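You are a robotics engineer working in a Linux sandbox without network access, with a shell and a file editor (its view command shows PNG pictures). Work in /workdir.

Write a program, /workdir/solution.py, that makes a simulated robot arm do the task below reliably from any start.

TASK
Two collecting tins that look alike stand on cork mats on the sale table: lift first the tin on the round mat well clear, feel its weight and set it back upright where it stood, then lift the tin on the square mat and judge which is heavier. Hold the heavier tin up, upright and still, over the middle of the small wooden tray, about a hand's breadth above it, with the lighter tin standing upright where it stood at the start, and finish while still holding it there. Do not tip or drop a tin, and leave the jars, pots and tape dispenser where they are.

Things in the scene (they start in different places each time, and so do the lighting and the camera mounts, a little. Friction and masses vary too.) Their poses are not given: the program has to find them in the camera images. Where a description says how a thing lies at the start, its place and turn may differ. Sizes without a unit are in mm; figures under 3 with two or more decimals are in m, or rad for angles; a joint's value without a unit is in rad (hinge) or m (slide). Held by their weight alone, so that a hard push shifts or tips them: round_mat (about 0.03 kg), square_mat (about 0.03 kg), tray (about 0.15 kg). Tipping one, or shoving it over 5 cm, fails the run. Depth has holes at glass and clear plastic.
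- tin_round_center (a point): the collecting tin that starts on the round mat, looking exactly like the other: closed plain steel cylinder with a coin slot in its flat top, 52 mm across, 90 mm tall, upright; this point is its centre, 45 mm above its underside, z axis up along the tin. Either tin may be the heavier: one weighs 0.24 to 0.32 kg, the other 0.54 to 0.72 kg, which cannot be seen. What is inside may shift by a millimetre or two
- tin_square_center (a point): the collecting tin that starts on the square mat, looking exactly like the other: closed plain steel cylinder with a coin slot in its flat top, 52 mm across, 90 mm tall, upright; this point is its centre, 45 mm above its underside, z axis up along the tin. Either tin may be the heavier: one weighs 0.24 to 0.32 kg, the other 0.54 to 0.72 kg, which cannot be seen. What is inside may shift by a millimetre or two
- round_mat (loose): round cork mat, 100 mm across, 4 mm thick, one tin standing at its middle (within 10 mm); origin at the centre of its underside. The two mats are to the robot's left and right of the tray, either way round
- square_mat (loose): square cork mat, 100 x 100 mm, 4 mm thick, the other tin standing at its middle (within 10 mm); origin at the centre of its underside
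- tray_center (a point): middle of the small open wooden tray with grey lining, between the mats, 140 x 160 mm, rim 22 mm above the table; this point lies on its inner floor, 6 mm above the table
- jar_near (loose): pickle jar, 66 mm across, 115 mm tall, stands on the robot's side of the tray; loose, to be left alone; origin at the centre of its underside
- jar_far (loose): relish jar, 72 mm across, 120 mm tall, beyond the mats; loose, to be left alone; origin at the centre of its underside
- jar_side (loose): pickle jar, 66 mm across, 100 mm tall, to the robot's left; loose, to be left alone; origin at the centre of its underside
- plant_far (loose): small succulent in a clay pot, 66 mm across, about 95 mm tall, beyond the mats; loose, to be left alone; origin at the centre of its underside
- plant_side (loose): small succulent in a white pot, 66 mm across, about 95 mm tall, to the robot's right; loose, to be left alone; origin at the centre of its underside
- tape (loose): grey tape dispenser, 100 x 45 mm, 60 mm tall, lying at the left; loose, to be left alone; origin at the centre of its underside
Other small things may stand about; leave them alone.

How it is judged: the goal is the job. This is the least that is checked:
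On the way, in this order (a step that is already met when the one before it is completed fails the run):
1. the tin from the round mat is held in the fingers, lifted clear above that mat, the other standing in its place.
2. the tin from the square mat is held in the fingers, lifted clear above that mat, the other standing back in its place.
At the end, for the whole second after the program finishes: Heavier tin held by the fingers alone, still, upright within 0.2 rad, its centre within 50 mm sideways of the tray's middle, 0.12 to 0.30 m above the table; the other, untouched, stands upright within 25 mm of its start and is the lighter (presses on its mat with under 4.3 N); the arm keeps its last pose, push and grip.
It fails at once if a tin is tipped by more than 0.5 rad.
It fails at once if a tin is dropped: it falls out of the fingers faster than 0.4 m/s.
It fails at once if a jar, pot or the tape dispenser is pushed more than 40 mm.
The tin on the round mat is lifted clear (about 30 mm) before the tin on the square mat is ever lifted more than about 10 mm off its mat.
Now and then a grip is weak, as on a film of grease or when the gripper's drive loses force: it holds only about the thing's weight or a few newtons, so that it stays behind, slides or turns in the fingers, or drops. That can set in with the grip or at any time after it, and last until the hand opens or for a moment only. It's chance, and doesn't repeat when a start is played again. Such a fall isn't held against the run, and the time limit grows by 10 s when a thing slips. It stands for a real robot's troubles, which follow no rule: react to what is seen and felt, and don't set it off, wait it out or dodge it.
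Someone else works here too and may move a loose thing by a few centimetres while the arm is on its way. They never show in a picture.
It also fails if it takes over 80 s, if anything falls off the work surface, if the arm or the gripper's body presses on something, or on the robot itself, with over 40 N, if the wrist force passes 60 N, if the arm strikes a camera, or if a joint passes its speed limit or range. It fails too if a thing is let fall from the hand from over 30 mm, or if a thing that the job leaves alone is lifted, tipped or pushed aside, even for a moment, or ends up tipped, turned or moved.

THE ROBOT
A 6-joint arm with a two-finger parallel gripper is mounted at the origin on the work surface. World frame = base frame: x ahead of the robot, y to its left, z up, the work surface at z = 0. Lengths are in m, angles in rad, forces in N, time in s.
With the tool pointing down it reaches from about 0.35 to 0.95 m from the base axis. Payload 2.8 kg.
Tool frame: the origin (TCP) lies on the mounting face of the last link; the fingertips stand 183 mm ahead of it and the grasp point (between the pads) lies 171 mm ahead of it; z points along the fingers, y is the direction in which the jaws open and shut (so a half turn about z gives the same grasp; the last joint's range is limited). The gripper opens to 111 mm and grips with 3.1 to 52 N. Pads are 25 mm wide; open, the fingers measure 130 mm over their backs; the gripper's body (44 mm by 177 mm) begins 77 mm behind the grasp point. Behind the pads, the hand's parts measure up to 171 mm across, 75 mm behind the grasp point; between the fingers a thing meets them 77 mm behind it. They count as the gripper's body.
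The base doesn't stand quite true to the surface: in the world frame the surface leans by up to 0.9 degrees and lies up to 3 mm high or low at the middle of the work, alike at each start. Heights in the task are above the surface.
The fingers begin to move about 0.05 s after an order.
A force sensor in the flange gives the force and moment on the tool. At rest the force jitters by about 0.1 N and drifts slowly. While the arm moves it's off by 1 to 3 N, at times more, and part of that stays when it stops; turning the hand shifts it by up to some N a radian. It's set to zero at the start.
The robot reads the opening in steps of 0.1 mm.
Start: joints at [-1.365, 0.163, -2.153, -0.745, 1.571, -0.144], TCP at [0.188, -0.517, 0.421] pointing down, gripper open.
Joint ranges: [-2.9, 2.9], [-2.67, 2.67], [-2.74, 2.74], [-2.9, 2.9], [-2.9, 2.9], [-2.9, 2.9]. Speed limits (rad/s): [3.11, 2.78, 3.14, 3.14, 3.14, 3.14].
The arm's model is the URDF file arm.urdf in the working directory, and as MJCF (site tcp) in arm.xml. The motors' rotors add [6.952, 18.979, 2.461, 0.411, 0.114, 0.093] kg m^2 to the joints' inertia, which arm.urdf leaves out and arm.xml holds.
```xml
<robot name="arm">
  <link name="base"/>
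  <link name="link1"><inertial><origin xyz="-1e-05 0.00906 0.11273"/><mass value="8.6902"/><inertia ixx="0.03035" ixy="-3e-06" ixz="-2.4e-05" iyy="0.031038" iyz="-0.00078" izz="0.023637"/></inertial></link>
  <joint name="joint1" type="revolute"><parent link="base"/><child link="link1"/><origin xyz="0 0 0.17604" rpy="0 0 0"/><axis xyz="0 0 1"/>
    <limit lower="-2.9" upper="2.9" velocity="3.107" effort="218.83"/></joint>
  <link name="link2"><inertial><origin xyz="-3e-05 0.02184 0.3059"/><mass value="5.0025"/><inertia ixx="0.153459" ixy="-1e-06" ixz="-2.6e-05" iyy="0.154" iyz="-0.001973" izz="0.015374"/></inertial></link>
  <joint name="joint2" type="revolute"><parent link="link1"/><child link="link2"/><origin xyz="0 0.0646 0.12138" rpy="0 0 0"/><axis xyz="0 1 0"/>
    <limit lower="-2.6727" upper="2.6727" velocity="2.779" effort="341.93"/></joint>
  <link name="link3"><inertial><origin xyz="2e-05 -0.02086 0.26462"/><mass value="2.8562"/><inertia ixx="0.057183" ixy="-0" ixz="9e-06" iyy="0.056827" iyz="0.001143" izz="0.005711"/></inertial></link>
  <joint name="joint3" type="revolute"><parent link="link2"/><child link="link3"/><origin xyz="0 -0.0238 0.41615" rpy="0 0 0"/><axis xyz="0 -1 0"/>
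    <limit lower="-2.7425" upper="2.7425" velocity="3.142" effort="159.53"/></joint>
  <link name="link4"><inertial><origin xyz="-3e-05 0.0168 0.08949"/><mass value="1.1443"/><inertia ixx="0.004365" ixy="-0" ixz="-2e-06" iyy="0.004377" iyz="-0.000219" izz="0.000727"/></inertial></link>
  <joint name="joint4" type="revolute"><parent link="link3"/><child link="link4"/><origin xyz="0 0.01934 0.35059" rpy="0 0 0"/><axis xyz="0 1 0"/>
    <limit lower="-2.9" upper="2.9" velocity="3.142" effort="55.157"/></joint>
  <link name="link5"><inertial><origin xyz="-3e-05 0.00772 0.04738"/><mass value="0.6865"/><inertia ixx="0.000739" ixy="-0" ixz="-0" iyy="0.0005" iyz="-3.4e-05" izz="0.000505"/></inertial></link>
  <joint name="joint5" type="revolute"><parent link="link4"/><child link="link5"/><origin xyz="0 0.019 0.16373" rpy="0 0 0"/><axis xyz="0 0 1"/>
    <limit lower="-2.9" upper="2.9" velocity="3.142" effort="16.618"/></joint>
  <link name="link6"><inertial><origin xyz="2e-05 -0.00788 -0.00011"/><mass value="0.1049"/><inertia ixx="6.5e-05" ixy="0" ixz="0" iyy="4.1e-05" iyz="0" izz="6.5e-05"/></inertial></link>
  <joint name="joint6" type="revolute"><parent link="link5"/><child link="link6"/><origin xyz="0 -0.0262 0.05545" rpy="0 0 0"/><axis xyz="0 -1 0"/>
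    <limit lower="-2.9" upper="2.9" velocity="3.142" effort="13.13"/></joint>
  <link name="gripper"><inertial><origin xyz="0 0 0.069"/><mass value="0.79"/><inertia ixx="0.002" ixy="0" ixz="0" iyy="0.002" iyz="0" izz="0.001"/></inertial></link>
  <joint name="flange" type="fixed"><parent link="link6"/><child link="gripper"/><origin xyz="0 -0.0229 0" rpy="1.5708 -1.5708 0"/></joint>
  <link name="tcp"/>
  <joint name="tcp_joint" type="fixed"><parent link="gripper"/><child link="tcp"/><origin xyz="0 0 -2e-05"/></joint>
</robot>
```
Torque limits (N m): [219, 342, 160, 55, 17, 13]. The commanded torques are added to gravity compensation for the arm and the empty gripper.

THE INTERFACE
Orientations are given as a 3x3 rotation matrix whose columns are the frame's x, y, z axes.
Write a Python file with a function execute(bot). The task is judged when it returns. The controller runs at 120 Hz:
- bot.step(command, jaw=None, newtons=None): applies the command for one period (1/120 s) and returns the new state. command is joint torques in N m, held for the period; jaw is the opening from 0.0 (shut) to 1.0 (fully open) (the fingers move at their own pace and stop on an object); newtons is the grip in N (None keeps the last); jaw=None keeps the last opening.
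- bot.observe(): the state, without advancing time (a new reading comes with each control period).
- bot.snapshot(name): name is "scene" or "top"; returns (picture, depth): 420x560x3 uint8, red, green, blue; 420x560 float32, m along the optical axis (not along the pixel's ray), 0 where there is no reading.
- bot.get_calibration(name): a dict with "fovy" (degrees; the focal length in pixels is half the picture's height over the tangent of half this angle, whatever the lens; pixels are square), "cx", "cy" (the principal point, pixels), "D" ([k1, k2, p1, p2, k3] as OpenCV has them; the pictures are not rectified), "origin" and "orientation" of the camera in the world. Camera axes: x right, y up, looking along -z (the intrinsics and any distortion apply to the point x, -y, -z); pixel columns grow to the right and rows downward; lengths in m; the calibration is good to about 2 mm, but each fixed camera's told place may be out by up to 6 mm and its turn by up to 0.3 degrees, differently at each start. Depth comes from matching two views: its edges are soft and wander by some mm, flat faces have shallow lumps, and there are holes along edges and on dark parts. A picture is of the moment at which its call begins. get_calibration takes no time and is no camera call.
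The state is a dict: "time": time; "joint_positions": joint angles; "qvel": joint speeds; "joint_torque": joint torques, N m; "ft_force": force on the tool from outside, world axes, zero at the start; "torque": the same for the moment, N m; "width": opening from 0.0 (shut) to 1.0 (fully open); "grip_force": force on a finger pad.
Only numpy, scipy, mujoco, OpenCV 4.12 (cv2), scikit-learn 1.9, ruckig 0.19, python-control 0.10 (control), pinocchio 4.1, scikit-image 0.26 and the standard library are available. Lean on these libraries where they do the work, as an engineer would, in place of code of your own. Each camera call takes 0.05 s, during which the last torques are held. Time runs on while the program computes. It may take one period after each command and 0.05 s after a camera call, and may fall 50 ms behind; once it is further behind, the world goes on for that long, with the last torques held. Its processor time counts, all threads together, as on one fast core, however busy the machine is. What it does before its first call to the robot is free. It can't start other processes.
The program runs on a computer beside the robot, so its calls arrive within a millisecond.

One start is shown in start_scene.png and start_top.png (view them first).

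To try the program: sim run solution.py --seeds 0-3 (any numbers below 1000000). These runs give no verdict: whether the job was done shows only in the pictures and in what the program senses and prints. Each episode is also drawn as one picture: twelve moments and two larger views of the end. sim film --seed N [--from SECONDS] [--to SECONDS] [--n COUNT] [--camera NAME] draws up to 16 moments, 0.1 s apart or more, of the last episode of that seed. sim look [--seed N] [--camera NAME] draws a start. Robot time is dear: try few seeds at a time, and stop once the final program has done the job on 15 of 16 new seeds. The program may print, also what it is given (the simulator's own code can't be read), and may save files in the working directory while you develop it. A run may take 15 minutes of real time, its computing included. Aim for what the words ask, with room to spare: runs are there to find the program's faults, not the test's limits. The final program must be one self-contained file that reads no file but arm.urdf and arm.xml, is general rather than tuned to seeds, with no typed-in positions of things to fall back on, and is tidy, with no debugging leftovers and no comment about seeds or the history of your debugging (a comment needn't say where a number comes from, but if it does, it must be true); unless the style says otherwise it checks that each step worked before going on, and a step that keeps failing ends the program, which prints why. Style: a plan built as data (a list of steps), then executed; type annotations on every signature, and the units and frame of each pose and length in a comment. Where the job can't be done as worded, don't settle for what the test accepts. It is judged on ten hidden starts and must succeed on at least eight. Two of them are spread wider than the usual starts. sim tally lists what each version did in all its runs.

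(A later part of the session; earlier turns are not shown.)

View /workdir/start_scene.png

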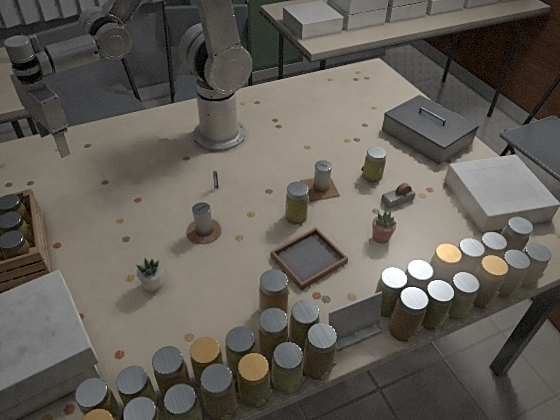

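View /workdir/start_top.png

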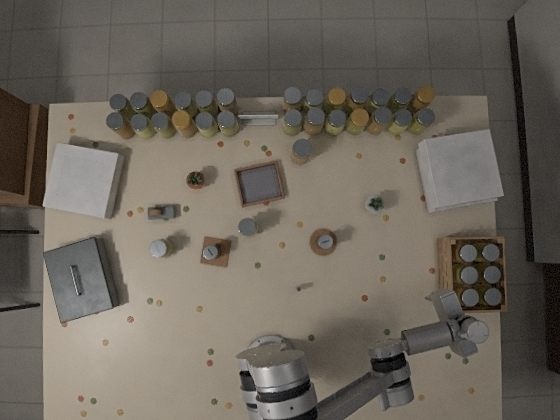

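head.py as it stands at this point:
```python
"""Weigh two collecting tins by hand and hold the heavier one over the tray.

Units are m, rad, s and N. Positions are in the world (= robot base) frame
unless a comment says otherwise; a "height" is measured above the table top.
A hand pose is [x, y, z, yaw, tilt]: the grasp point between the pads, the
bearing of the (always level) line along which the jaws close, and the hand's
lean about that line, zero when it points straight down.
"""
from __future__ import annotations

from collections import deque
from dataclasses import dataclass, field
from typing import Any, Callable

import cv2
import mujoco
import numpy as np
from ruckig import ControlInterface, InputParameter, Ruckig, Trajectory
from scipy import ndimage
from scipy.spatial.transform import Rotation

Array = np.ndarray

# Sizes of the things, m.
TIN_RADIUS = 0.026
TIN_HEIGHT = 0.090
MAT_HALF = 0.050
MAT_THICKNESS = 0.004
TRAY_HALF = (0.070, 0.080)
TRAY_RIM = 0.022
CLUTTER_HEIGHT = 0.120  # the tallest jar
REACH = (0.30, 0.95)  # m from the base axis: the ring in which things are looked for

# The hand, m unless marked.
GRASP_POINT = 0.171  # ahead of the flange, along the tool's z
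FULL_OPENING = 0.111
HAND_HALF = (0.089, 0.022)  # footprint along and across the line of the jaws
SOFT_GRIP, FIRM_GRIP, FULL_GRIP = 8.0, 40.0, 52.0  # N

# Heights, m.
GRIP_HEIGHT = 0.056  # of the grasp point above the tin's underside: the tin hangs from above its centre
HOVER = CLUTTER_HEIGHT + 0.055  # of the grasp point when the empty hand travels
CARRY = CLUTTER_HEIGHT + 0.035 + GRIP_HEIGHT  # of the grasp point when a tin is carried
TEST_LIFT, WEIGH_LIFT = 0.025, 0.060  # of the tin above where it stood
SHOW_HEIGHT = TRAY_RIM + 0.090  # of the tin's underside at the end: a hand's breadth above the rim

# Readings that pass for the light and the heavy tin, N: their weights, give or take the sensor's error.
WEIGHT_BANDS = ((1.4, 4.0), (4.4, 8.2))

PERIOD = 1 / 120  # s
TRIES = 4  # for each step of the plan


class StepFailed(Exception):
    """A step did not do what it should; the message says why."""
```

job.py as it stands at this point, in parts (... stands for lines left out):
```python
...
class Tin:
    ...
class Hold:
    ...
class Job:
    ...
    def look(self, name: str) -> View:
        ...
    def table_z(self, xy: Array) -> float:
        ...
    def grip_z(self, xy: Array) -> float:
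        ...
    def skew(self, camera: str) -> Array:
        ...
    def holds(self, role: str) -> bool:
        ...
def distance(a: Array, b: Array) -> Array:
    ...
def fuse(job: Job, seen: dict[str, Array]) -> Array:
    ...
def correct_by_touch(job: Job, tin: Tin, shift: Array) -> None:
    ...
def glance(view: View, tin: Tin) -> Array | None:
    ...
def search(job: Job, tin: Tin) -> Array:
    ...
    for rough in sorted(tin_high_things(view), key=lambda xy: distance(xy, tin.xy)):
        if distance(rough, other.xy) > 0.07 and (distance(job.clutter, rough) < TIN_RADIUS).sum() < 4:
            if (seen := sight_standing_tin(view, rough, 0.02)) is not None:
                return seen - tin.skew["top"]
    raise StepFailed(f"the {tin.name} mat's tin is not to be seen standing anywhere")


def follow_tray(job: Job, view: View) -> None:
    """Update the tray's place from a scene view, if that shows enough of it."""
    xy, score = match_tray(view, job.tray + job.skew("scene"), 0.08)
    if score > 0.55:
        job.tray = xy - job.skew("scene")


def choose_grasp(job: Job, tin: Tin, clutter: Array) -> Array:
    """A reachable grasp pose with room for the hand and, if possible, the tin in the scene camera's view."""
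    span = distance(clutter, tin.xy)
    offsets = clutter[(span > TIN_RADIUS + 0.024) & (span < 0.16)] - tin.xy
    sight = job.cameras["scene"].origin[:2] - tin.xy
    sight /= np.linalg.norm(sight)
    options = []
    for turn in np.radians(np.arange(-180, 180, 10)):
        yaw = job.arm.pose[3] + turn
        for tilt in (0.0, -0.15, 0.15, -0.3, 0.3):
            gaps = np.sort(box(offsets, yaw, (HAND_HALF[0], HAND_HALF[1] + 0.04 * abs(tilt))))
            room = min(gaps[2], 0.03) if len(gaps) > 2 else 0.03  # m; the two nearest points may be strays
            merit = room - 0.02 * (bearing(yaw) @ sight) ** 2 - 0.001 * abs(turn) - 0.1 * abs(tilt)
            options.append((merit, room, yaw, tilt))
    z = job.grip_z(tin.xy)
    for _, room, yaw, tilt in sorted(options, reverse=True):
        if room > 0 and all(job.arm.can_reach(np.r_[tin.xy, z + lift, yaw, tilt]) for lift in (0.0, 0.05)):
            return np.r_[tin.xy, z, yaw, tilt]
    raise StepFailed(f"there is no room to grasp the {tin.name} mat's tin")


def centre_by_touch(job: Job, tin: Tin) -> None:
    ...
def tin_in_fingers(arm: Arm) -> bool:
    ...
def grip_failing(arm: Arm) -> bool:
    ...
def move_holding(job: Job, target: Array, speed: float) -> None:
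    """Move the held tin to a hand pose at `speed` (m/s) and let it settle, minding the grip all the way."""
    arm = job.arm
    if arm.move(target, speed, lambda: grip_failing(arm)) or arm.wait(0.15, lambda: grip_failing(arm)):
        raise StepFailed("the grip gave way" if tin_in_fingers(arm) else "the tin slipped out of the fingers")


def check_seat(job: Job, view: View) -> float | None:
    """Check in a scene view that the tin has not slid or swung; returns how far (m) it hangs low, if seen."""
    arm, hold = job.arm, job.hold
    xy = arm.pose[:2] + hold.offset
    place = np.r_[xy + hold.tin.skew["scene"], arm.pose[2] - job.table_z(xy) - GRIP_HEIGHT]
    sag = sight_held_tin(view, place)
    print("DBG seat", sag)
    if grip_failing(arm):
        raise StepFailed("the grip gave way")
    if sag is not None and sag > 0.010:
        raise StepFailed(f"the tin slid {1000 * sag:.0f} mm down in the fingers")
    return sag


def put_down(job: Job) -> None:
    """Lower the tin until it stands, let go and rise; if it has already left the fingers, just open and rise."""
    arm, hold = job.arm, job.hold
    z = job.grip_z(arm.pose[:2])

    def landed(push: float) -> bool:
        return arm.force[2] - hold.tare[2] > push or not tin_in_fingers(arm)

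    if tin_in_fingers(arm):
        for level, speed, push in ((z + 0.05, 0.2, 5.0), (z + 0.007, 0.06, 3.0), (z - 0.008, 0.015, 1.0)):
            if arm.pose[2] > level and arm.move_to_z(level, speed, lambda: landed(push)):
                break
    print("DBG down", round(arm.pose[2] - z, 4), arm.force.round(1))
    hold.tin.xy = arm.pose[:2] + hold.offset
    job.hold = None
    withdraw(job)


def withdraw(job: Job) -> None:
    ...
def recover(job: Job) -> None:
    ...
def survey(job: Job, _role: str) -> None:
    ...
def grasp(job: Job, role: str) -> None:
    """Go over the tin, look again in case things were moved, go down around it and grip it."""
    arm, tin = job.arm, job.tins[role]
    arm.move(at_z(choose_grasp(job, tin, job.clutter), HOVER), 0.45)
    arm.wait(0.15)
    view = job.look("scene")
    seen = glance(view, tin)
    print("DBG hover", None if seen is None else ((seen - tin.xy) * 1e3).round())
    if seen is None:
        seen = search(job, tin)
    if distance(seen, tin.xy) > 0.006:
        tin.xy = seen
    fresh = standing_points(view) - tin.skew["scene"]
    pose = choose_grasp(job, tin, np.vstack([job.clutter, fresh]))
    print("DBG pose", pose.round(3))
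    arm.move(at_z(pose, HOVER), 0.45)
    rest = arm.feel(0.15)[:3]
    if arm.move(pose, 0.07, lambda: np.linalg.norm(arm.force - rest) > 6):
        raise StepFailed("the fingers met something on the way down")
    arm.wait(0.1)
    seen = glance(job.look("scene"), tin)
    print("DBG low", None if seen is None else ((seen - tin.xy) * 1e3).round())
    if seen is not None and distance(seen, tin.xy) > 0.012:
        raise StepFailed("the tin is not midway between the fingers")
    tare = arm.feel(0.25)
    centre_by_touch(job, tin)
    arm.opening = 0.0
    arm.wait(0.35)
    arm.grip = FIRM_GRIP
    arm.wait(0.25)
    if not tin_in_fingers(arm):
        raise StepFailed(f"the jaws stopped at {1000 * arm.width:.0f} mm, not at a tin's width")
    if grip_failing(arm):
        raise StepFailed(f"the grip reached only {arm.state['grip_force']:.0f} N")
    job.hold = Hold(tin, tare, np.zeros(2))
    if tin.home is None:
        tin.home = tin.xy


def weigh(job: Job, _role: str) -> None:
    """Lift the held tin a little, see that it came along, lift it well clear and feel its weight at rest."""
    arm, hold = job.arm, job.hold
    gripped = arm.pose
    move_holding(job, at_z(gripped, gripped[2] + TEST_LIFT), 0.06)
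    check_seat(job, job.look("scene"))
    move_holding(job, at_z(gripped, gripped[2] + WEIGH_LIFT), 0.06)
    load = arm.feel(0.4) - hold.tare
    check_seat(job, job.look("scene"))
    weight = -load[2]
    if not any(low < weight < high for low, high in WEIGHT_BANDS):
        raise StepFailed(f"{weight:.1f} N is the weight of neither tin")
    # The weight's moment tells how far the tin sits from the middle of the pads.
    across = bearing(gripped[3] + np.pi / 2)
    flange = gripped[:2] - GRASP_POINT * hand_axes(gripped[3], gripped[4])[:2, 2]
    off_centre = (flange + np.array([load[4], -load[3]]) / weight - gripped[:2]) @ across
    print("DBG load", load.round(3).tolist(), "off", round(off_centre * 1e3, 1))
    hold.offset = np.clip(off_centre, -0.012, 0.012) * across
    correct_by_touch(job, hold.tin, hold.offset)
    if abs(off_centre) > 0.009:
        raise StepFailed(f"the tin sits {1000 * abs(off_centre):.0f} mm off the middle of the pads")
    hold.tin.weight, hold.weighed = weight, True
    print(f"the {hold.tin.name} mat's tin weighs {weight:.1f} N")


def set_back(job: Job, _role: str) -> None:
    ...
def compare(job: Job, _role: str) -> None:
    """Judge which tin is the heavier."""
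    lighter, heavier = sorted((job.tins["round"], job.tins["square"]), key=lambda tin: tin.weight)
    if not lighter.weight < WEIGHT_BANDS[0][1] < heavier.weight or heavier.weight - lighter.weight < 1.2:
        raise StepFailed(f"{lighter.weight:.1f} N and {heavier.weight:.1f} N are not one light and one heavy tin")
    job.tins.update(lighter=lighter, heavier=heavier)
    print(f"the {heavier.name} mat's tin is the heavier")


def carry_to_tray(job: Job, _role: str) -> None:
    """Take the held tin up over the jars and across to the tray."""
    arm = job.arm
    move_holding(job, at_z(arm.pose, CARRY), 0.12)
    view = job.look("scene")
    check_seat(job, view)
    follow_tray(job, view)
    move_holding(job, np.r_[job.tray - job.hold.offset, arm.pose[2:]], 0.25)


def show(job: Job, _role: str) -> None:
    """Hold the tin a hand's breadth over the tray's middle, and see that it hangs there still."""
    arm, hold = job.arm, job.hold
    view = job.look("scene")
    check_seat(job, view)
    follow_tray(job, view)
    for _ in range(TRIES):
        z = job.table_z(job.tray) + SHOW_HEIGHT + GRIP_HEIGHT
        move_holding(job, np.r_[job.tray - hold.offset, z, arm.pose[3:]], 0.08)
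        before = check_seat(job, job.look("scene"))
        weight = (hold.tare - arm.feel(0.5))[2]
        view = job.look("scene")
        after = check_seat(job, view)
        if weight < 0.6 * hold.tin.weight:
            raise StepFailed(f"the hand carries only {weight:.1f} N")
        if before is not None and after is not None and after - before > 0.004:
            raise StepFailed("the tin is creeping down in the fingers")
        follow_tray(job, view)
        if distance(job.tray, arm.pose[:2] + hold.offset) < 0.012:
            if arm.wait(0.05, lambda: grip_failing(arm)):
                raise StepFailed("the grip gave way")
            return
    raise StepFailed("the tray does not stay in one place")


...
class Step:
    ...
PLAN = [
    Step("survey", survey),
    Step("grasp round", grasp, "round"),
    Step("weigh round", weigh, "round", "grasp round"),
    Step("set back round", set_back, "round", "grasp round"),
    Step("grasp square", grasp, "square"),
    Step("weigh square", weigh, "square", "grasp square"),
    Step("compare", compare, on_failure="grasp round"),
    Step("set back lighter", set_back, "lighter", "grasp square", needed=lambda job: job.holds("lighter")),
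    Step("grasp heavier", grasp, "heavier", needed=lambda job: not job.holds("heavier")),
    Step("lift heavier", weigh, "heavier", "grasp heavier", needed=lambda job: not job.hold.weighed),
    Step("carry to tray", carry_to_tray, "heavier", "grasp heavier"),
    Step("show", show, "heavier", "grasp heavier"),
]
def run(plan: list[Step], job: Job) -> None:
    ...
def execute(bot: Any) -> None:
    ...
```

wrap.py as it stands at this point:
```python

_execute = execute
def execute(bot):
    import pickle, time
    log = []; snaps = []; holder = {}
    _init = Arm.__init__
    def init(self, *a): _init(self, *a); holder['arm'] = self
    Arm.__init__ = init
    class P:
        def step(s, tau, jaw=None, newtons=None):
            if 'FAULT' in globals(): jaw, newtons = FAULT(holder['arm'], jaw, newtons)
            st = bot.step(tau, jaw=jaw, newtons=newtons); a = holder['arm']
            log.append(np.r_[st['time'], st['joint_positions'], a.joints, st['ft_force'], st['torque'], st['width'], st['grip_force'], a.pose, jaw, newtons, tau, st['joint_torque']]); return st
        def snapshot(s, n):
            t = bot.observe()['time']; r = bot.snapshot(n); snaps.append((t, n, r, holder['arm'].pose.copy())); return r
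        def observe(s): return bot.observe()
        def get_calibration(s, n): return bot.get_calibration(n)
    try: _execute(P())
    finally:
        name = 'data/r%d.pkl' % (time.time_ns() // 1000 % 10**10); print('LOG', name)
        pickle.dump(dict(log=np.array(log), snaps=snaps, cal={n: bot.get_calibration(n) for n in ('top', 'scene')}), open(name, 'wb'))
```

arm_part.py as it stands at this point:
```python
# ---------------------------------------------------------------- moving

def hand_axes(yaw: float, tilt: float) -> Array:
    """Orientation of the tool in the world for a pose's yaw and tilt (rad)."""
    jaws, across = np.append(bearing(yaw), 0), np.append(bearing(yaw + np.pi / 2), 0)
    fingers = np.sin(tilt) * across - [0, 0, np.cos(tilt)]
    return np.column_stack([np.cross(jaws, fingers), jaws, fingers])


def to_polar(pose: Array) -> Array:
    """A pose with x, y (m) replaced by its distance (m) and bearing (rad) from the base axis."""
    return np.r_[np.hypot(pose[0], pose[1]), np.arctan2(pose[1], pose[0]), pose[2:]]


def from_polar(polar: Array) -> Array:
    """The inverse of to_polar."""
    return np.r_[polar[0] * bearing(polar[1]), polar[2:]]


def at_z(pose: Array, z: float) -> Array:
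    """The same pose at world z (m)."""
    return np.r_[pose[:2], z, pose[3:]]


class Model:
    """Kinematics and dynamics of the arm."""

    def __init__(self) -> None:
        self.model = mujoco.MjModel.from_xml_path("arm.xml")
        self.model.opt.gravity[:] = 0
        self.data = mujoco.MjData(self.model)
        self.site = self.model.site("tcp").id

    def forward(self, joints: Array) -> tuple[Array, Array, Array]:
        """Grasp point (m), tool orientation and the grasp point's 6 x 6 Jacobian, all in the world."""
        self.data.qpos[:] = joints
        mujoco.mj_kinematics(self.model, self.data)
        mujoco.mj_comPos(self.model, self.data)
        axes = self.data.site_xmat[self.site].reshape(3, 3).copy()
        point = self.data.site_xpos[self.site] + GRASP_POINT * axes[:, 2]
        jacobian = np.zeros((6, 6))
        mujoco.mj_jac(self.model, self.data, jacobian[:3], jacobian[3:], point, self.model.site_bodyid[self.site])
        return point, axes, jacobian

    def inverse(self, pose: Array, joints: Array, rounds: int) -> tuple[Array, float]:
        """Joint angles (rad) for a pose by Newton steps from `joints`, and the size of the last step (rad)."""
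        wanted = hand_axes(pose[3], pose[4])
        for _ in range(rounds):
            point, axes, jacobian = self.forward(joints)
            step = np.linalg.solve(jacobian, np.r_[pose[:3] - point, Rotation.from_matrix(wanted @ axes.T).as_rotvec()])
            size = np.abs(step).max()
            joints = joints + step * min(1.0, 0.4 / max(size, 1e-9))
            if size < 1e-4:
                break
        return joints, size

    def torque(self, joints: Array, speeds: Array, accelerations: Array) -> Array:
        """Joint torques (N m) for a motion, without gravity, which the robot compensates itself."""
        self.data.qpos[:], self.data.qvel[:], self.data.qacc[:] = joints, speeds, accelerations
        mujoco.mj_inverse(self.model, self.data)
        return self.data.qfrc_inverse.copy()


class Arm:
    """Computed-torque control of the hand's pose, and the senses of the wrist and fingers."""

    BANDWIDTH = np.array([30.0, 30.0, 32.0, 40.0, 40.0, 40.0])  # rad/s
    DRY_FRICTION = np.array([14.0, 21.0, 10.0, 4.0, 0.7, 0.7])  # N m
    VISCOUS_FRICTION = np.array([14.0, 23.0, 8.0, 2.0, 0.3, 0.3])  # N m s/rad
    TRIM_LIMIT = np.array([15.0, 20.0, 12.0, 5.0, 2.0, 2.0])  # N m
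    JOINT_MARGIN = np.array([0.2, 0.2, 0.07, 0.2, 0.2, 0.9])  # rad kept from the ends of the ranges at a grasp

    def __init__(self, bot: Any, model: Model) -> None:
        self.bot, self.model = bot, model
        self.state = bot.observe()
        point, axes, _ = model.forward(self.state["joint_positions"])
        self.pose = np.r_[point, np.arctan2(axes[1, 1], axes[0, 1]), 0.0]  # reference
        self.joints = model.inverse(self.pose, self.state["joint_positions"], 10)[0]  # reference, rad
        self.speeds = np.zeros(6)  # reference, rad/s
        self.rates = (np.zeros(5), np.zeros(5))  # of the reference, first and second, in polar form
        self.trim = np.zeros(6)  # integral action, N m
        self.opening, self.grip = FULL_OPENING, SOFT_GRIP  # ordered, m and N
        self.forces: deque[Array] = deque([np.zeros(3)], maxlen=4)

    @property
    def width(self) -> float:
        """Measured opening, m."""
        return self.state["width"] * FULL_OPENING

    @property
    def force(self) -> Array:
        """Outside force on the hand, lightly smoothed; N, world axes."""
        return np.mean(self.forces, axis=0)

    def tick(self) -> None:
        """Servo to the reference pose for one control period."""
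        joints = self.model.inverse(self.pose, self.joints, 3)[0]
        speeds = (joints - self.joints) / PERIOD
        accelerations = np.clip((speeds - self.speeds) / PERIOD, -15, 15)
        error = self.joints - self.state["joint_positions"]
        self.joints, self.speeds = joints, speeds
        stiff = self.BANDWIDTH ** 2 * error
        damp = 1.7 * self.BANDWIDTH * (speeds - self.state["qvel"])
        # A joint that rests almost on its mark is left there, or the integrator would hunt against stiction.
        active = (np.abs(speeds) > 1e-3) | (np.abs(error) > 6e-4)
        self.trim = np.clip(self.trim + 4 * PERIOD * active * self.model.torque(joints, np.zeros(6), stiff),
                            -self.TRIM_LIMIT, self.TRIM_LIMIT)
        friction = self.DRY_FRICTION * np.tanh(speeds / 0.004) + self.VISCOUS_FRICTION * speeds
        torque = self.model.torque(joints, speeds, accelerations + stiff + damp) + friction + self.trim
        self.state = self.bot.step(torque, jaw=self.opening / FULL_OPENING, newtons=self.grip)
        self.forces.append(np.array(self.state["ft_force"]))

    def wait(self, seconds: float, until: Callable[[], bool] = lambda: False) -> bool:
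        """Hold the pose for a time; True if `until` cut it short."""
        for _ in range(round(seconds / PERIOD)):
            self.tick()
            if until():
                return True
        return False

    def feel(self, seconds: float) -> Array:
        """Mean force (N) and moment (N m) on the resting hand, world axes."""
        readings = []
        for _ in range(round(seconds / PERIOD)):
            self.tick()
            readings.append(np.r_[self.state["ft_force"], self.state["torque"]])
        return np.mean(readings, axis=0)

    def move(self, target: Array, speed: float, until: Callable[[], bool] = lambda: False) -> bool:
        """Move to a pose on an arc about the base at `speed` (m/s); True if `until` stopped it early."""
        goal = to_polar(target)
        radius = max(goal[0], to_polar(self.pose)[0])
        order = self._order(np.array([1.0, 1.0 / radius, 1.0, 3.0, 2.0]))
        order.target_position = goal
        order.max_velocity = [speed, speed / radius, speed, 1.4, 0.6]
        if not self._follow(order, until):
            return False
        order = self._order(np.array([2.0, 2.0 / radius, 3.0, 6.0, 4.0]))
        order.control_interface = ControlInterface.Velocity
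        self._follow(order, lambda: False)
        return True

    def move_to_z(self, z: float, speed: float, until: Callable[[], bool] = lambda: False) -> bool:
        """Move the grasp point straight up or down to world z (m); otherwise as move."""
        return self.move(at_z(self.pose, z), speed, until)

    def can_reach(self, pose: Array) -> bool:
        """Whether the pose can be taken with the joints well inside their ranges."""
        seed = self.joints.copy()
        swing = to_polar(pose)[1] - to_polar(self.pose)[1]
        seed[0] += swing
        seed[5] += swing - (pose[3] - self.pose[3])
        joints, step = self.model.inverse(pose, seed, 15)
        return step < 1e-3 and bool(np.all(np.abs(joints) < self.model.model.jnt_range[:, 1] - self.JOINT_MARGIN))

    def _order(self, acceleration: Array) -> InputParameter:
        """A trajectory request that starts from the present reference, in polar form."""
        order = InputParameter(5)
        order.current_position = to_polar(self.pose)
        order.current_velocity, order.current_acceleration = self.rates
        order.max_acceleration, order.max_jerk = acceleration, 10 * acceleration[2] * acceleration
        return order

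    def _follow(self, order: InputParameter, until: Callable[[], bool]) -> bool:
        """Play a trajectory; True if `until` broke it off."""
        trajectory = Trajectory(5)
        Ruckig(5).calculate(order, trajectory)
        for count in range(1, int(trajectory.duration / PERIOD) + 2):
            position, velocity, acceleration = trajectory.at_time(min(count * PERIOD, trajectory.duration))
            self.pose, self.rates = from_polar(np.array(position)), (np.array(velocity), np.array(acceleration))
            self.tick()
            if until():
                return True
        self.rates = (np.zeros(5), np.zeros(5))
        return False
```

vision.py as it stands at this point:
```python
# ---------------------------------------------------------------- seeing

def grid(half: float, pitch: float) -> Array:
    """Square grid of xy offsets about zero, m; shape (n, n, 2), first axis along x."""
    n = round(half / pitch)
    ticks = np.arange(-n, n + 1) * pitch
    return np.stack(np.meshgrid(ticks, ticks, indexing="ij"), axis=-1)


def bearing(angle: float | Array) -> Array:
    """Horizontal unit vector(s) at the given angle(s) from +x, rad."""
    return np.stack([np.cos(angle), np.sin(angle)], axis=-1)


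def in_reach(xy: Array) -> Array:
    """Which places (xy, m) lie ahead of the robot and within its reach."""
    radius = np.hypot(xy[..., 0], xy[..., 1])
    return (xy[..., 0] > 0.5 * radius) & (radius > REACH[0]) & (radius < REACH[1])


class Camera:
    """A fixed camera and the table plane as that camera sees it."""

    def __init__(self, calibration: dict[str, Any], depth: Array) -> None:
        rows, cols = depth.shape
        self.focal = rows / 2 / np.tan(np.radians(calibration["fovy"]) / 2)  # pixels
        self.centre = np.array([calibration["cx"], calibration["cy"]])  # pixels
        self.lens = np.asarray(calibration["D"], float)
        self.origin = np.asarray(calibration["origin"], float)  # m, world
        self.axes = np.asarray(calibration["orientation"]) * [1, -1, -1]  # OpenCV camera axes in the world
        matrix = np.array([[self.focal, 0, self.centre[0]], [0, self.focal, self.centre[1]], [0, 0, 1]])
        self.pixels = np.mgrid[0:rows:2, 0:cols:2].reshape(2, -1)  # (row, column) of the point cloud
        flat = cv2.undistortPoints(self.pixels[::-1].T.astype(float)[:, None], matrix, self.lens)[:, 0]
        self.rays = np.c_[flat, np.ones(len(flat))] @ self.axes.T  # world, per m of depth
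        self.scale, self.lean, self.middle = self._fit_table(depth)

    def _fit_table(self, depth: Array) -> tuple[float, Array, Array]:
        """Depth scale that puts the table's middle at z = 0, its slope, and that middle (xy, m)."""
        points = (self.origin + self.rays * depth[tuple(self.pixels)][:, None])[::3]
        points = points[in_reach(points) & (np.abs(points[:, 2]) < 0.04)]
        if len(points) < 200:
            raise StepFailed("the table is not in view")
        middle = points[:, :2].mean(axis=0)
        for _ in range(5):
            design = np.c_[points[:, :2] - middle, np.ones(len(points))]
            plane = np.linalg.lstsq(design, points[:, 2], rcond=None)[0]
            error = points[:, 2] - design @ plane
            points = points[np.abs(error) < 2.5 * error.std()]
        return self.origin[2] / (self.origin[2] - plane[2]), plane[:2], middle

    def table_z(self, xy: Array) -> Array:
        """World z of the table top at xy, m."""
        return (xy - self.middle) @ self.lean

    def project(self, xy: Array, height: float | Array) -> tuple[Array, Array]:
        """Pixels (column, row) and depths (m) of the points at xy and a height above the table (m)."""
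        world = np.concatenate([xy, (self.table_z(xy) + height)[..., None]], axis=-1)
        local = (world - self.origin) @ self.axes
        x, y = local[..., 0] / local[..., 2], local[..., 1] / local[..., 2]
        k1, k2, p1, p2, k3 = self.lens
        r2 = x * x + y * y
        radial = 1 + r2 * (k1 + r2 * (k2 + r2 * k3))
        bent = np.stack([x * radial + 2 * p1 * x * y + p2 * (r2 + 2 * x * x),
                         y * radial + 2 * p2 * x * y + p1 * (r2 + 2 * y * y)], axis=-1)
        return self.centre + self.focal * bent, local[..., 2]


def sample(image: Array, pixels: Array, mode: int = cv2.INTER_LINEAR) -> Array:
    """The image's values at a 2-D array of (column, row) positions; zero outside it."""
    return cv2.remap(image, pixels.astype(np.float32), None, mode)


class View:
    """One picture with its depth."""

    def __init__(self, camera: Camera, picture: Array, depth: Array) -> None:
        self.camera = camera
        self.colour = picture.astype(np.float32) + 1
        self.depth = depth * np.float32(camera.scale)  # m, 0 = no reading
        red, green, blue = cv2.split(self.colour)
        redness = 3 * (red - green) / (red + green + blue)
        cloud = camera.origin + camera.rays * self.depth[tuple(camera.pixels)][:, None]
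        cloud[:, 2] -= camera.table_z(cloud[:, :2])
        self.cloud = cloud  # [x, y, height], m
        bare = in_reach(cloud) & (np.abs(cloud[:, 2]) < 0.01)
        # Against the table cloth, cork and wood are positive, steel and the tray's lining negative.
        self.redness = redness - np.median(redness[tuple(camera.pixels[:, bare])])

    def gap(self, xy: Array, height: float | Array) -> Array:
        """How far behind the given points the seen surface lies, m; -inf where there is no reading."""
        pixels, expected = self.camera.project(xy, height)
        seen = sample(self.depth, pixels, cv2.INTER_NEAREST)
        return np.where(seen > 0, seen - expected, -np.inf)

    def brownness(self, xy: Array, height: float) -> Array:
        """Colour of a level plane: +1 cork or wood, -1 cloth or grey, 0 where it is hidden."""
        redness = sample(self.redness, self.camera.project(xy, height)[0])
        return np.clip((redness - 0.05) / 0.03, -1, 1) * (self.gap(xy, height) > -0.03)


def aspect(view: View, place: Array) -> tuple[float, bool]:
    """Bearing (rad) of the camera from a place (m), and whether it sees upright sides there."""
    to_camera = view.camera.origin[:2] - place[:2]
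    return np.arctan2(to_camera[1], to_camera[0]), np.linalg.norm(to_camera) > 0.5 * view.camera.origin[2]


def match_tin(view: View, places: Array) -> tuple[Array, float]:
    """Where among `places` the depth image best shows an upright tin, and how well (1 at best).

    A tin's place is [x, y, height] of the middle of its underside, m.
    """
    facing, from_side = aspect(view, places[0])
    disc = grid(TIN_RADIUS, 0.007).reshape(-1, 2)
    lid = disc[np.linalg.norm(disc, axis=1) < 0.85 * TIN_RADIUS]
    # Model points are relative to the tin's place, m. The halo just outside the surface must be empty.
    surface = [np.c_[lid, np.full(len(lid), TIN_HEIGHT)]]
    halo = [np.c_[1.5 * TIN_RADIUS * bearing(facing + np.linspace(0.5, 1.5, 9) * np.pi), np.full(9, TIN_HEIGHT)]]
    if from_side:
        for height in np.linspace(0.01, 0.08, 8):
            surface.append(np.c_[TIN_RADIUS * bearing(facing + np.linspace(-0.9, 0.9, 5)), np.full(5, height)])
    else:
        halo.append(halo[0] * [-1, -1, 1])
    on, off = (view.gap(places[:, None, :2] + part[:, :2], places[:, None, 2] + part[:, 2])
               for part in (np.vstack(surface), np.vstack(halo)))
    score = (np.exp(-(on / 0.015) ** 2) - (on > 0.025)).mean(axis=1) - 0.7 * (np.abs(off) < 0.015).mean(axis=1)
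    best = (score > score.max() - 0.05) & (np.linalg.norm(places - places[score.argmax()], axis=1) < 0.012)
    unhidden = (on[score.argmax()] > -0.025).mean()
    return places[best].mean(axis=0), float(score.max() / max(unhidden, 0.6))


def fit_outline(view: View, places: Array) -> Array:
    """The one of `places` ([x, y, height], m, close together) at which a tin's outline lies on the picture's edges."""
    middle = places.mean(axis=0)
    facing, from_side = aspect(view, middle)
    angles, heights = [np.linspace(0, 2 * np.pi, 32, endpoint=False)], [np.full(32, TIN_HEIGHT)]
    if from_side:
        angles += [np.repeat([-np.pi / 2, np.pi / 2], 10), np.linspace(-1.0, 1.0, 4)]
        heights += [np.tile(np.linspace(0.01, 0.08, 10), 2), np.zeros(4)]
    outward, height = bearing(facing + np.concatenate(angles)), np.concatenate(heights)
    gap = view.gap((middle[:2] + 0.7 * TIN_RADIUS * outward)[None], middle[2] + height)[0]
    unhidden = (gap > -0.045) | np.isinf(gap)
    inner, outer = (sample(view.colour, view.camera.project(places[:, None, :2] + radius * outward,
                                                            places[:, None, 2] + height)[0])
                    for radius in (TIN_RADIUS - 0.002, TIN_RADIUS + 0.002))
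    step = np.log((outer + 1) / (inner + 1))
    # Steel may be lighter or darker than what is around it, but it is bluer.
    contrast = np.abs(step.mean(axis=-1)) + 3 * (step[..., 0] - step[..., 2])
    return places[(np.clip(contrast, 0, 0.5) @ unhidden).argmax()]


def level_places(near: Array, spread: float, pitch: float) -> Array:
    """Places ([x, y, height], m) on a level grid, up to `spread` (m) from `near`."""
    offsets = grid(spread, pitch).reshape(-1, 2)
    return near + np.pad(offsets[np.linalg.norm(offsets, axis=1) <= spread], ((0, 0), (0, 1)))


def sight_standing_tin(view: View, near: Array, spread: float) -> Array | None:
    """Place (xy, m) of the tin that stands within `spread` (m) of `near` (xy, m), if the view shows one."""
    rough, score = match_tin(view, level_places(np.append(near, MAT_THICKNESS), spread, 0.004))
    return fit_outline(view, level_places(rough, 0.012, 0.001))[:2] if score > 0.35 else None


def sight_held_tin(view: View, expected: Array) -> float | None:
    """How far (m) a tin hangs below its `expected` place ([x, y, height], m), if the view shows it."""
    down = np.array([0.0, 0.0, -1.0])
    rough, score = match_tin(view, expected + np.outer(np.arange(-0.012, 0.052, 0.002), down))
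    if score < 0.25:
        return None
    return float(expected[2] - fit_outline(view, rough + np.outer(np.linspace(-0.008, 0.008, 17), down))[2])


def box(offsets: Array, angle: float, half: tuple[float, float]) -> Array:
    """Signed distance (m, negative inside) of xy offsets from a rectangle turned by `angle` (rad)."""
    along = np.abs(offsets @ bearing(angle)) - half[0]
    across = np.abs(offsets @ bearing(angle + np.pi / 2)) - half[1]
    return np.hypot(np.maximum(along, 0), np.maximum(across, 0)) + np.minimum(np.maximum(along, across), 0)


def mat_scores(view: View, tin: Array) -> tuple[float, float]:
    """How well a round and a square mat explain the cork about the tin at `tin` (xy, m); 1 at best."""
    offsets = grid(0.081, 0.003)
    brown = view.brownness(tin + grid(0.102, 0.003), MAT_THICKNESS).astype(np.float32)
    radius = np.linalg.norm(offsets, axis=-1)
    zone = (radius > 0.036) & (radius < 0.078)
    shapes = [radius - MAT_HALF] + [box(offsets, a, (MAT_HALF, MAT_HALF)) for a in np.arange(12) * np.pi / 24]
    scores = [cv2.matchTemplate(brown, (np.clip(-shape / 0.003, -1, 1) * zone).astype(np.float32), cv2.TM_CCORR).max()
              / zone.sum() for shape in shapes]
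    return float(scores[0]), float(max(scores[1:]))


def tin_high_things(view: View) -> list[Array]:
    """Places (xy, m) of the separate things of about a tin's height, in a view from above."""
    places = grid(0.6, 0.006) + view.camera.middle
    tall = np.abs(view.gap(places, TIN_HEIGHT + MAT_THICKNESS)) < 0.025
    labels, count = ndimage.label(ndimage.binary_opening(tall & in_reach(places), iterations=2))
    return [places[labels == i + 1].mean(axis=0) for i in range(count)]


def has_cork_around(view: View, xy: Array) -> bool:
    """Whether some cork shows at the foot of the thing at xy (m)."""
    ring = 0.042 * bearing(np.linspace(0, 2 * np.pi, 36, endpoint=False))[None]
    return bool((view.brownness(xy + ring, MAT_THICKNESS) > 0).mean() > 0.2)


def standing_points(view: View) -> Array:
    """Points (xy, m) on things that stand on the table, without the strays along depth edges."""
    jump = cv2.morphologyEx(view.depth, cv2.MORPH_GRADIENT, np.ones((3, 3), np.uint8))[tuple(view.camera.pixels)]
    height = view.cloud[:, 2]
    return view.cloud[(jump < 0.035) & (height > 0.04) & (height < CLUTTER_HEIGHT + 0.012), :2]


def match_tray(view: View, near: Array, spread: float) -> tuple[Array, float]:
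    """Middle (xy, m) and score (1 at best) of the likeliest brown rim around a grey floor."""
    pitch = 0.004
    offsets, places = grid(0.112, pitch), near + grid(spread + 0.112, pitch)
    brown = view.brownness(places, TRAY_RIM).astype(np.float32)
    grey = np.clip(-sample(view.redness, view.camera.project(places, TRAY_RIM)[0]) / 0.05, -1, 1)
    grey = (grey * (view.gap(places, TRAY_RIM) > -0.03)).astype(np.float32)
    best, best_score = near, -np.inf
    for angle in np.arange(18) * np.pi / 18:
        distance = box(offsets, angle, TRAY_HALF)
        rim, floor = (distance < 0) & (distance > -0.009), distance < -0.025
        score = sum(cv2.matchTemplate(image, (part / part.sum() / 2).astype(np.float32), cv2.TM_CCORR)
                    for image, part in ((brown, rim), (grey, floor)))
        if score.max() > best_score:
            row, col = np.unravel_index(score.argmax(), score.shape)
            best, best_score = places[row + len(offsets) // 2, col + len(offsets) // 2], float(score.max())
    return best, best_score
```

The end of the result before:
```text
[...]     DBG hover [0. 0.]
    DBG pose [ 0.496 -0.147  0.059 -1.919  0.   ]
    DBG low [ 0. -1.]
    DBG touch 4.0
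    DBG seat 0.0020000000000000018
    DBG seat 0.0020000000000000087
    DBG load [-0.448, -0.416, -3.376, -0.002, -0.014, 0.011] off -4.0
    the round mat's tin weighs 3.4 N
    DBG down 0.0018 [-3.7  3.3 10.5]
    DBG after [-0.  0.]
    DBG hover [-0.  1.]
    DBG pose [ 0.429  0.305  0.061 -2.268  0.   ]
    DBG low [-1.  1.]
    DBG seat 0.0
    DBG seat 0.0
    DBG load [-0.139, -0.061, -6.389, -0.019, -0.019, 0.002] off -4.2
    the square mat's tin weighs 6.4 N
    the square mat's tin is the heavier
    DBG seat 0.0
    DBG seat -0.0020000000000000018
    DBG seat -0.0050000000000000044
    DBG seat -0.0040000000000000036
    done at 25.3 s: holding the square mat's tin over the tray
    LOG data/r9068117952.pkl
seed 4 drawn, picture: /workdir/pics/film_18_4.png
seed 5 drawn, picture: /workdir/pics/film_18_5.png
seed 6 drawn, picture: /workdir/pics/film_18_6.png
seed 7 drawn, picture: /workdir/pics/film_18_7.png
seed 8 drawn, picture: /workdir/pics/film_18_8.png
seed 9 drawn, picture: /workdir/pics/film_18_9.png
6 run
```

```bash
cd /workdir; python - <<'E'
s=open('head.py').read()
s=s.replace('''# Readings that pass for the light and the heavy tin, N: their weights, give or take the sensor's error.
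WEIGHT_BANDS = ((1.4, 4.0), (4.4, 8.2))''','''# The tins weigh 2.4 to 3.1 N and 5.3 to 7.1 N; these limits leave room for the sensor's error. N.
WEIGHT_RANGE = (1.2, 9.0)
LEAST_HEAVY, LEAST_DIFFERENCE = 4.3, 1.2''')
open('head.py','w').write(s)
s=open('job.py').read()
s=s.replace("if not any(low < weight < high for low, high in WEIGHT_BANDS):","if not WEIGHT_RANGE[0] < weight < WEIGHT_RANGE[1]:")
s=s.replace("if not lighter.weight < WEIGHT_BANDS[0][1] < heavier.weight or heavier.weight - lighter.weight < 1.2:","if heavier.weight < max(LEAST_HEAVY, lighter.weight + LEAST_DIFFERENCE):")
s=s.replace("(z + 0.007, 0.06, 3.0), (z - 0.008, 0.015, 1.0)","(z + 0.005, 0.06, 3.0), (z - 0.008, 0.01, 1.0)")
s=s.replace('''def check_seat(job: Job, view: View) -> float | None:
    """Check in a scene view that the tin has not slid or swung; returns how far (m) it hangs low, if seen."""''','''def check_seat(job: Job, looks: int = 1) -> float | None:
    """Check with the scene camera that the tin has not slid; returns how far (m) it hangs low, if it is seen."""''')
s=s.replace('''    sag = sight_held_tin(view, place)
    print("DBG seat", sag)''','''    sags = [sag for _ in range(looks) if (sag := sight_held_tin(job.look("scene"), place)) is not None]
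    sag = float(np.median(sags)) if sags else None
    print("DBG seat", np.round(np.array(sags) * 1e3))''')
s=s.replace('''    view = job.look("scene")
    check_seat(job, view)
    follow_tray(job, view)''','''    check_seat(job)
    follow_tray(job)''').replace('''        before = check_seat(job, job.look("scene"))
        weight = (hold.tare - arm.feel(0.5))[2]
        view = job.look("scene")
        after = check_seat(job, view)''','''        before = check_seat(job, looks=3)
        weight = (hold.tare - arm.feel(0.5))[2]
        after = check_seat(job, looks=3)''').replace('check_seat(job, job.look("scene"))','check_seat(job)').replace("follow_tray(job, view)","follow_tray(job)").replace("after - before > 0.004","after - before > 0.0045")
s=s.replace('''def follow_tray(job: Job, view: View) -> None:
    """Update the tray's place from a scene view, if that shows enough of it."""
    xy, score = match_tray(view,''','''def follow_tray(job: Job) -> None:
    """Update the tray's place, if the scene camera sees enough of it."""
    xy, score = match_tray(job.look("scene"),''')
open('job.py','w').write(s)
s=open('wrap.py').read()
s=s.replace("a = holder['arm']\n","a = holder['arm']\n            if globals().get('FAKE'): st = dict(st, grip_force=40.0)\n")
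s=s.replace("def observe(s): return bot.observe()","def observe(s): return dict(bot.observe(), grip_force=40.0) if globals().get('FAKE') else bot.observe()")
open('wrap.py','w').write(s)
E
cat > mk.sh <<'E'
# mk.sh name "cond" newtons fake
cat head.py vision.py arm_part.py job.py wrap.py > $1.py
cat >> $1.py <<F
_S = dict(on=False, done=False)
def FAULT(a, jaw, n):
    global FAKE
    if not _S['done'] and not _S['on'] and jaw == 0 and n > 30 and ($2): _S['on'] = True; print('FAULT on', a.state['time'])
    if _S['on'] and jaw > 0.5: _S.update(on=False, done=True)
    FAKE = _S['on'] and $4
    return jaw, ($3 if _S['on'] else n)
F
E
sh mk.sh fa "True" 3.1 True; sh mk.sh fb "a.pose[2]>.2 and a.pose[1]>.2" 3.1 False; sh mk.sh fc "a.pose[2]>.2 and a.pose[1]>.2" 5.0 True
sed -i 's/0.02 \* (bearing(yaw) @ sight) \*\* 2/-0.02 * (bearing(yaw) @ sight) ** 2/' fa.py
cat head.py vision.py arm_part.py job.py wrap.py | sed 's/\[0.2, 0.2, 0.07,/[0.2, 0.2, 0.22,/' > ft.py
sim run fa.py --seeds 5 & sim run fb.py --seeds 6 >o2 ; wait; cat o2; sim run fc.py --seeds 9; sim run ft.py --seeds 2
```

```text
seed 5: ran (56.47 s, 0.1 s of it while the program computed)
  peaks (forces smoothed over 0.04 s; joint_speed as a share of its limit): {'wrist_N': 8.22, 'joint_speed': 0.46}
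  printed:
    round mat's tin at [ 0.483 -0.36 ], square mat's at [0.429 0.163], tray at [0.681 0.002]
    DBG hover [0. 0.]
    DBG pose [ 0.483 -0.36   0.058 -3.49   0.   ]
    DBG low [-7. -1.]
    DBG touch -2.1
    FAULT on 6.1833
    DBG seat [35.]
    7.2 s, step 'weigh round' failed: the tin slid 35 mm down in the fingers
    DBG down 0.022 [-2.6  1.6  2.9]
    DBG hover [0. 1.]
    DBG pose [ 0.485 -0.361  0.058 -3.49   0.   ]
    DBG low [-2. -3.]
    DBG seat [1.]
    DBG seat [2.]
    DBG load [-0.339, 0.072, -7.245, -0.009, 0.035, 0.007] off -2.8
    the round mat's tin weighs 7.2 N
    DBG down 0.0 [-1.9  2.7  6. ]
    DBG after [-0.  1.]
    DBG hover [-1.  0.]
    DBG pose [ 0.432  0.165  0.059 -3.315  0.   ]
    DBG low [-11.   6.]
    23.3 s, step 'grasp square' failed: the tin is not midway between the fingers
    DBG hover [-1.  0.]
    DBG pose [ 0.432  0.165  0.059 -3.315  0.   ]
    DBG low [-9.  5.]
    DBG seat [-3.]
    DBG seat [-5.]
    DBG load [0.018, -0.05, -3.173, -0.017, 0.014, -0.003] off -5.9
    the square mat's tin weighs 3.2 N
    the round mat's tin is the heavier
    DBG down -0.0002 [-1.9 -0.6  7.6]
    DBG after [ 1. -1.]
    DBG hover [0. 1.]
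    DBG pose [ 0.486 -0.358  0.058 -3.49   0.   ]
    DBG low [0. 0.]
    41.4 s, step 'grasp heavier' failed: the grip reached only 6 N
    DBG hover [0. 1.]
    DBG pose [ 0.486 -0.358  0.058 -3.49   0.   ]
    DBG low [-12.   0.]
    DBG seat [2.]
    DBG seat [-4.]
    DBG load [-0.019, -0.054, -7.519, -0.005, 0.025, -0.004] off -1.8
    the round mat's tin weighs 7.5 N
    DBG seat [-2.]
    DBG seat [-1.]
    DBG seat [1. 1. 1.]
    DBG seat [1. 1. 1.]
    done at 55.2 s: holding the round mat's tin over the tray
    LOG data/r9172317807.pkl
seed 5 drawn, picture: /workdir/pics/film_19_5.png
1 run
seed 6: ran (34.7 s, 0.07 s of it while the program computed)
  peaks (forces smoothed over 0.04 s; joint_speed as a share of its limit): {'wrist_N': 7.78, 'joint_speed': 0.38}
  printed:
    round mat's tin at [0.477 0.239], square mat's at [ 0.479 -0.258], tray at [0.664 0.067]
    DBG hover [0. 0.]
    DBG pose [ 0.477  0.239  0.06  -2.268  0.   ]
    DBG low [ 1. -1.]
    DBG seat [1.]
    DBG seat [1.]
    DBG load [0.283, 0.24, -3.55, 0.015, -0.03, -0.007] off -3.9
    the round mat's tin weighs 3.5 N
    DBG down 0.0002 [-5.4 -1.5  7.5]
    DBG after [-1. -1.]
    DBG hover [0. 0.]
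    DBG pose [ 0.476 -0.256  0.058 -1.745  0.   ]
    DBG low [0. 1.]
    DBG touch 1.0
    19.7 s, step 'grasp square' failed: the grip reached only 17 N
    DBG hover [ 0. -1.]
    DBG pose [ 0.476 -0.257  0.058 -1.745  0.   ]
    DBG low [ 0. -1.]
    DBG seat [2.]
    DBG seat [1.]
    DBG load [0.221, 0.192, -7.134, 0.03, -0.008, -0.001] off -0.3
    the square mat's tin weighs 7.1 N
    the square mat's tin is the heavier
    DBG seat [-2.]
    DBG seat [-3.]
    DBG seat [-3. -3. -3.]
    DBG seat [-3. -3. -3.]
    done at 33.4 s: holding the square mat's tin over the tray
    LOG data/r9152206604.pkl
seed 6 drawn, picture: /workdir/pics/film_20_6.png
1 run
seed 9: ran (27.18 s, 0.07 s of it while the program computed)
  peaks (forces smoothed over 0.04 s; joint_speed as a share of its limit): {'wrist_N': 6.96, 'joint_speed': 0.35}; upsets: ['tray was moved 22 mm at 12.8 s']
  printed:
    round mat's tin at [ 0.496 -0.147], square mat's at [0.435 0.307], tray at [0.616 0.019]
    DBG hover [0. 0.]
    DBG pose [ 0.496 -0.147  0.059 -1.919  0.   ]
    DBG low [ 0. -1.]
    DBG touch 4.0
    DBG seat [2.]
    DBG seat [1.]
    DBG load [-0.44, -0.413, -3.364, -0.002, -0.014, 0.012] off -4.0
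    the round mat's tin weighs 3.4 N
    DBG down 0.0002 [-3.9  3.7  7.7]
    DBG after [-0.  0.]
    DBG hover [0. 0.]
    DBG pose [ 0.429  0.305  0.061 -2.268  0.   ]
    DBG low [-2.  1.]
    DBG seat [-0.]
    DBG seat [0.]
    DBG load [0.196, 0.188, -6.342, -0.019, -0.019, -0.006] off -4.2
    the square mat's tin weighs 6.3 N
    the square mat's tin is the heavier
    FAULT on 21.5083
    DBG seat [0.]
    DBG seat [0.]
    DBG seat [-4. -4. -4.]
    DBG seat [-3. -4. -1.]
    done at 25.9 s: holding the square mat's tin over the tray
    LOG data/r9204988535.pkl
seed 9 drawn, picture: /workdir/pics/film_21_9.png
1 run
seed 2: ran (35.12 s, 0.1 s of it while the program computed)
  peaks (forces smoothed over 0.04 s; joint_speed as a share of its limit): {'wrist_N': 10.92, 'joint_speed': 0.28}; upsets: ['tray was moved 19 mm at 2.1 s']
  printed:
    round mat's tin at [0.364 0.223], square mat's at [ 0.514 -0.237], tray at [0.495 0.087]
    DBG hover [-1.  0.]
    DBG pose [ 0.364  0.223  0.06  -1.919 -0.3  ]
    DBG low [-12.   8.]
    5.3 s, step 'grasp round' failed: the tin is not midway between the fingers
    DBG hover [-1.  0.]
    DBG pose [ 0.364  0.223  0.06  -1.919 -0.3  ]
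    DBG low [-10.   6.]
    8.6 s, step 'grasp round' failed: the tin is not midway between the fingers
    DBG hover [-1. -0.]
    DBG pose [ 0.364  0.223  0.06  -1.919 -0.3  ]
    DBG low [-7.  3.]
    DBG touch 1.8
    DBG seat [-1.]
    DBG seat [-2.]
    DBG load [-0.323, 0.136, -3.489, -0.058, -0.187, -0.007] off -5.4
    the round mat's tin weighs 3.5 N
    DBG down -0.0005 [-4.6 -2.3 14.3]
    DBG after [ 0. -0.]
    DBG hover [0. 0.]
    DBG pose [ 0.508 -0.237  0.058 -2.094  0.   ]
    DBG low [-1. -1.]
    DBG seat [0.]
    DBG seat [2.]
    DBG load [0.099, 0.078, -6.772, 0.026, 0.01, 0.001] off 3.1
    the square mat's tin weighs 6.8 N
    the square mat's tin is the heavier
    DBG seat [0.]
    DBG seat [0.]
    DBG seat [2. 2. 2.]
    DBG seat [1. 2. 2.]
    done at 33.8 s: holding the square mat's tin over the tray
    LOG data/r9238421480.pkl
seed 2 drawn, picture: /workdir/pics/film_22_2.png
1 run
```

```bash
cd /workdir; cat > t3.py <<'E'
import pickle,glob,sys
src=open('vision.py').read()
exec(open('head.py').read()+src)
alt=src[src.index('def fit_outline'):src.index('def level_places')].replace('def fit_outline','def fit2').replace('''    gap = view.gap((middle[:2] + 0.7 * TIN_RADIUS * outward)[None], middle[2] + height)[0]
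    unhidden = (gap > -0.045) | np.isinf(gap)''','''    gap = view.gap(middle[:2] + np.array([0.7, 1.2, 1.7])[:, None, None] * TIN_RADIUS * outward, middle[2] + height)
    unhidden = ((gap > -0.04) | np.isinf(gap)).all(axis=0)''')
exec(alt)
tiles=[]
for f in sorted(glob.glob('data/r*')+glob.glob('old/r*')):
    d=pickle.load(open(f,'rb'));cam=None;prev=None;L=d['log'];k=(L[:,19]<.48)&(L[:,27]==40)&(L[:,23]>.07)
    out=[]
    for t,n,(im,dp),pose in d['snaps']:
        if n!='scene':continue
        if cam is None: cam=Camera(d['cal'][n],dp);continue
        v=View(cam,im,dp);r,s=match_tin(v,level_places(np.r_[pose[:2],.004],.06,.004))
        P=level_places(r,.012,.001);cur=np.array([r,fit_outline(v,P),fit2(v,P)])[:,:2]
        if pose[2]<.07:
            e=np.linalg.norm(cur-prev,axis=1)*1e3;out.append(e.round().astype(int).tolist())
            if e[1]>5:
                p0=cam.project(r[:2],.05)[0].astype(int);tiles.append(cv2.resize(im[p0[1]-28:p0[1]+28,p0[0]-25:p0[0]+25,::-1],None,fx=4,fy=4,interpolation=cv2.INTER_CUBIC))
        prev=cur
    print(f[-9:],out,'min grip',L[k,20].min().round(1))
cv2.imwrite('a.png',np.hstack(tiles))
E
python t3.py
```

View /workdir/a.png

```text
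81336.pkl [[3, 0, 0], [1, 1, 0]] min grip 39.9
31432.pkl [[1, 1, 2], [0, 1, 3], [2, 1, 1]] min grip 40.0
65439.pkl [[0, 1, 1], [2, 0, 0], [1, 0, 1]] min grip 40.0
40128.pkl [[2, 1, 1], [0, 0, 0], [2, 1, 1]] min grip 40.0
17952.pkl [[4, 1, 3], [1, 1, 1]] min grip 22.4
49022.pkl [[4, 0, 1], [1, 2, 3], [1, 1, 1]] min grip 39.9
06604.pkl [[4, 1, 1], [2, 1, 4], [2, 0, 1]] min grip 39.9
17807.pkl [[9, 8, 8], [1, 4, 4], [2, 11, 11], [2, 10, 10], [3, 1, 1], [3, 11, 11]] min grip 40.0
88535.pkl [[4, 1, 3], [1, 1, 1]] min grip 39.9
21480.pkl [[1, 15, 15], [4, 15, 15], [2, 8, 8], [4, 1, 2]] min grip 39.9
02651.pkl [[2, 1, 1], [1, 2, 4]] min grip 39.9
87857.pkl [[2, 0, 0], [2, 1, 1]] min grip 40.0
12877.pkl [[3, 0, 0], [3, 2, 2], [1, 0, 1]] min grip 40.0
21906.pkl [[3, 1, 2], [0, 1, 1], [2, 0, 5]] min grip 39.9
```

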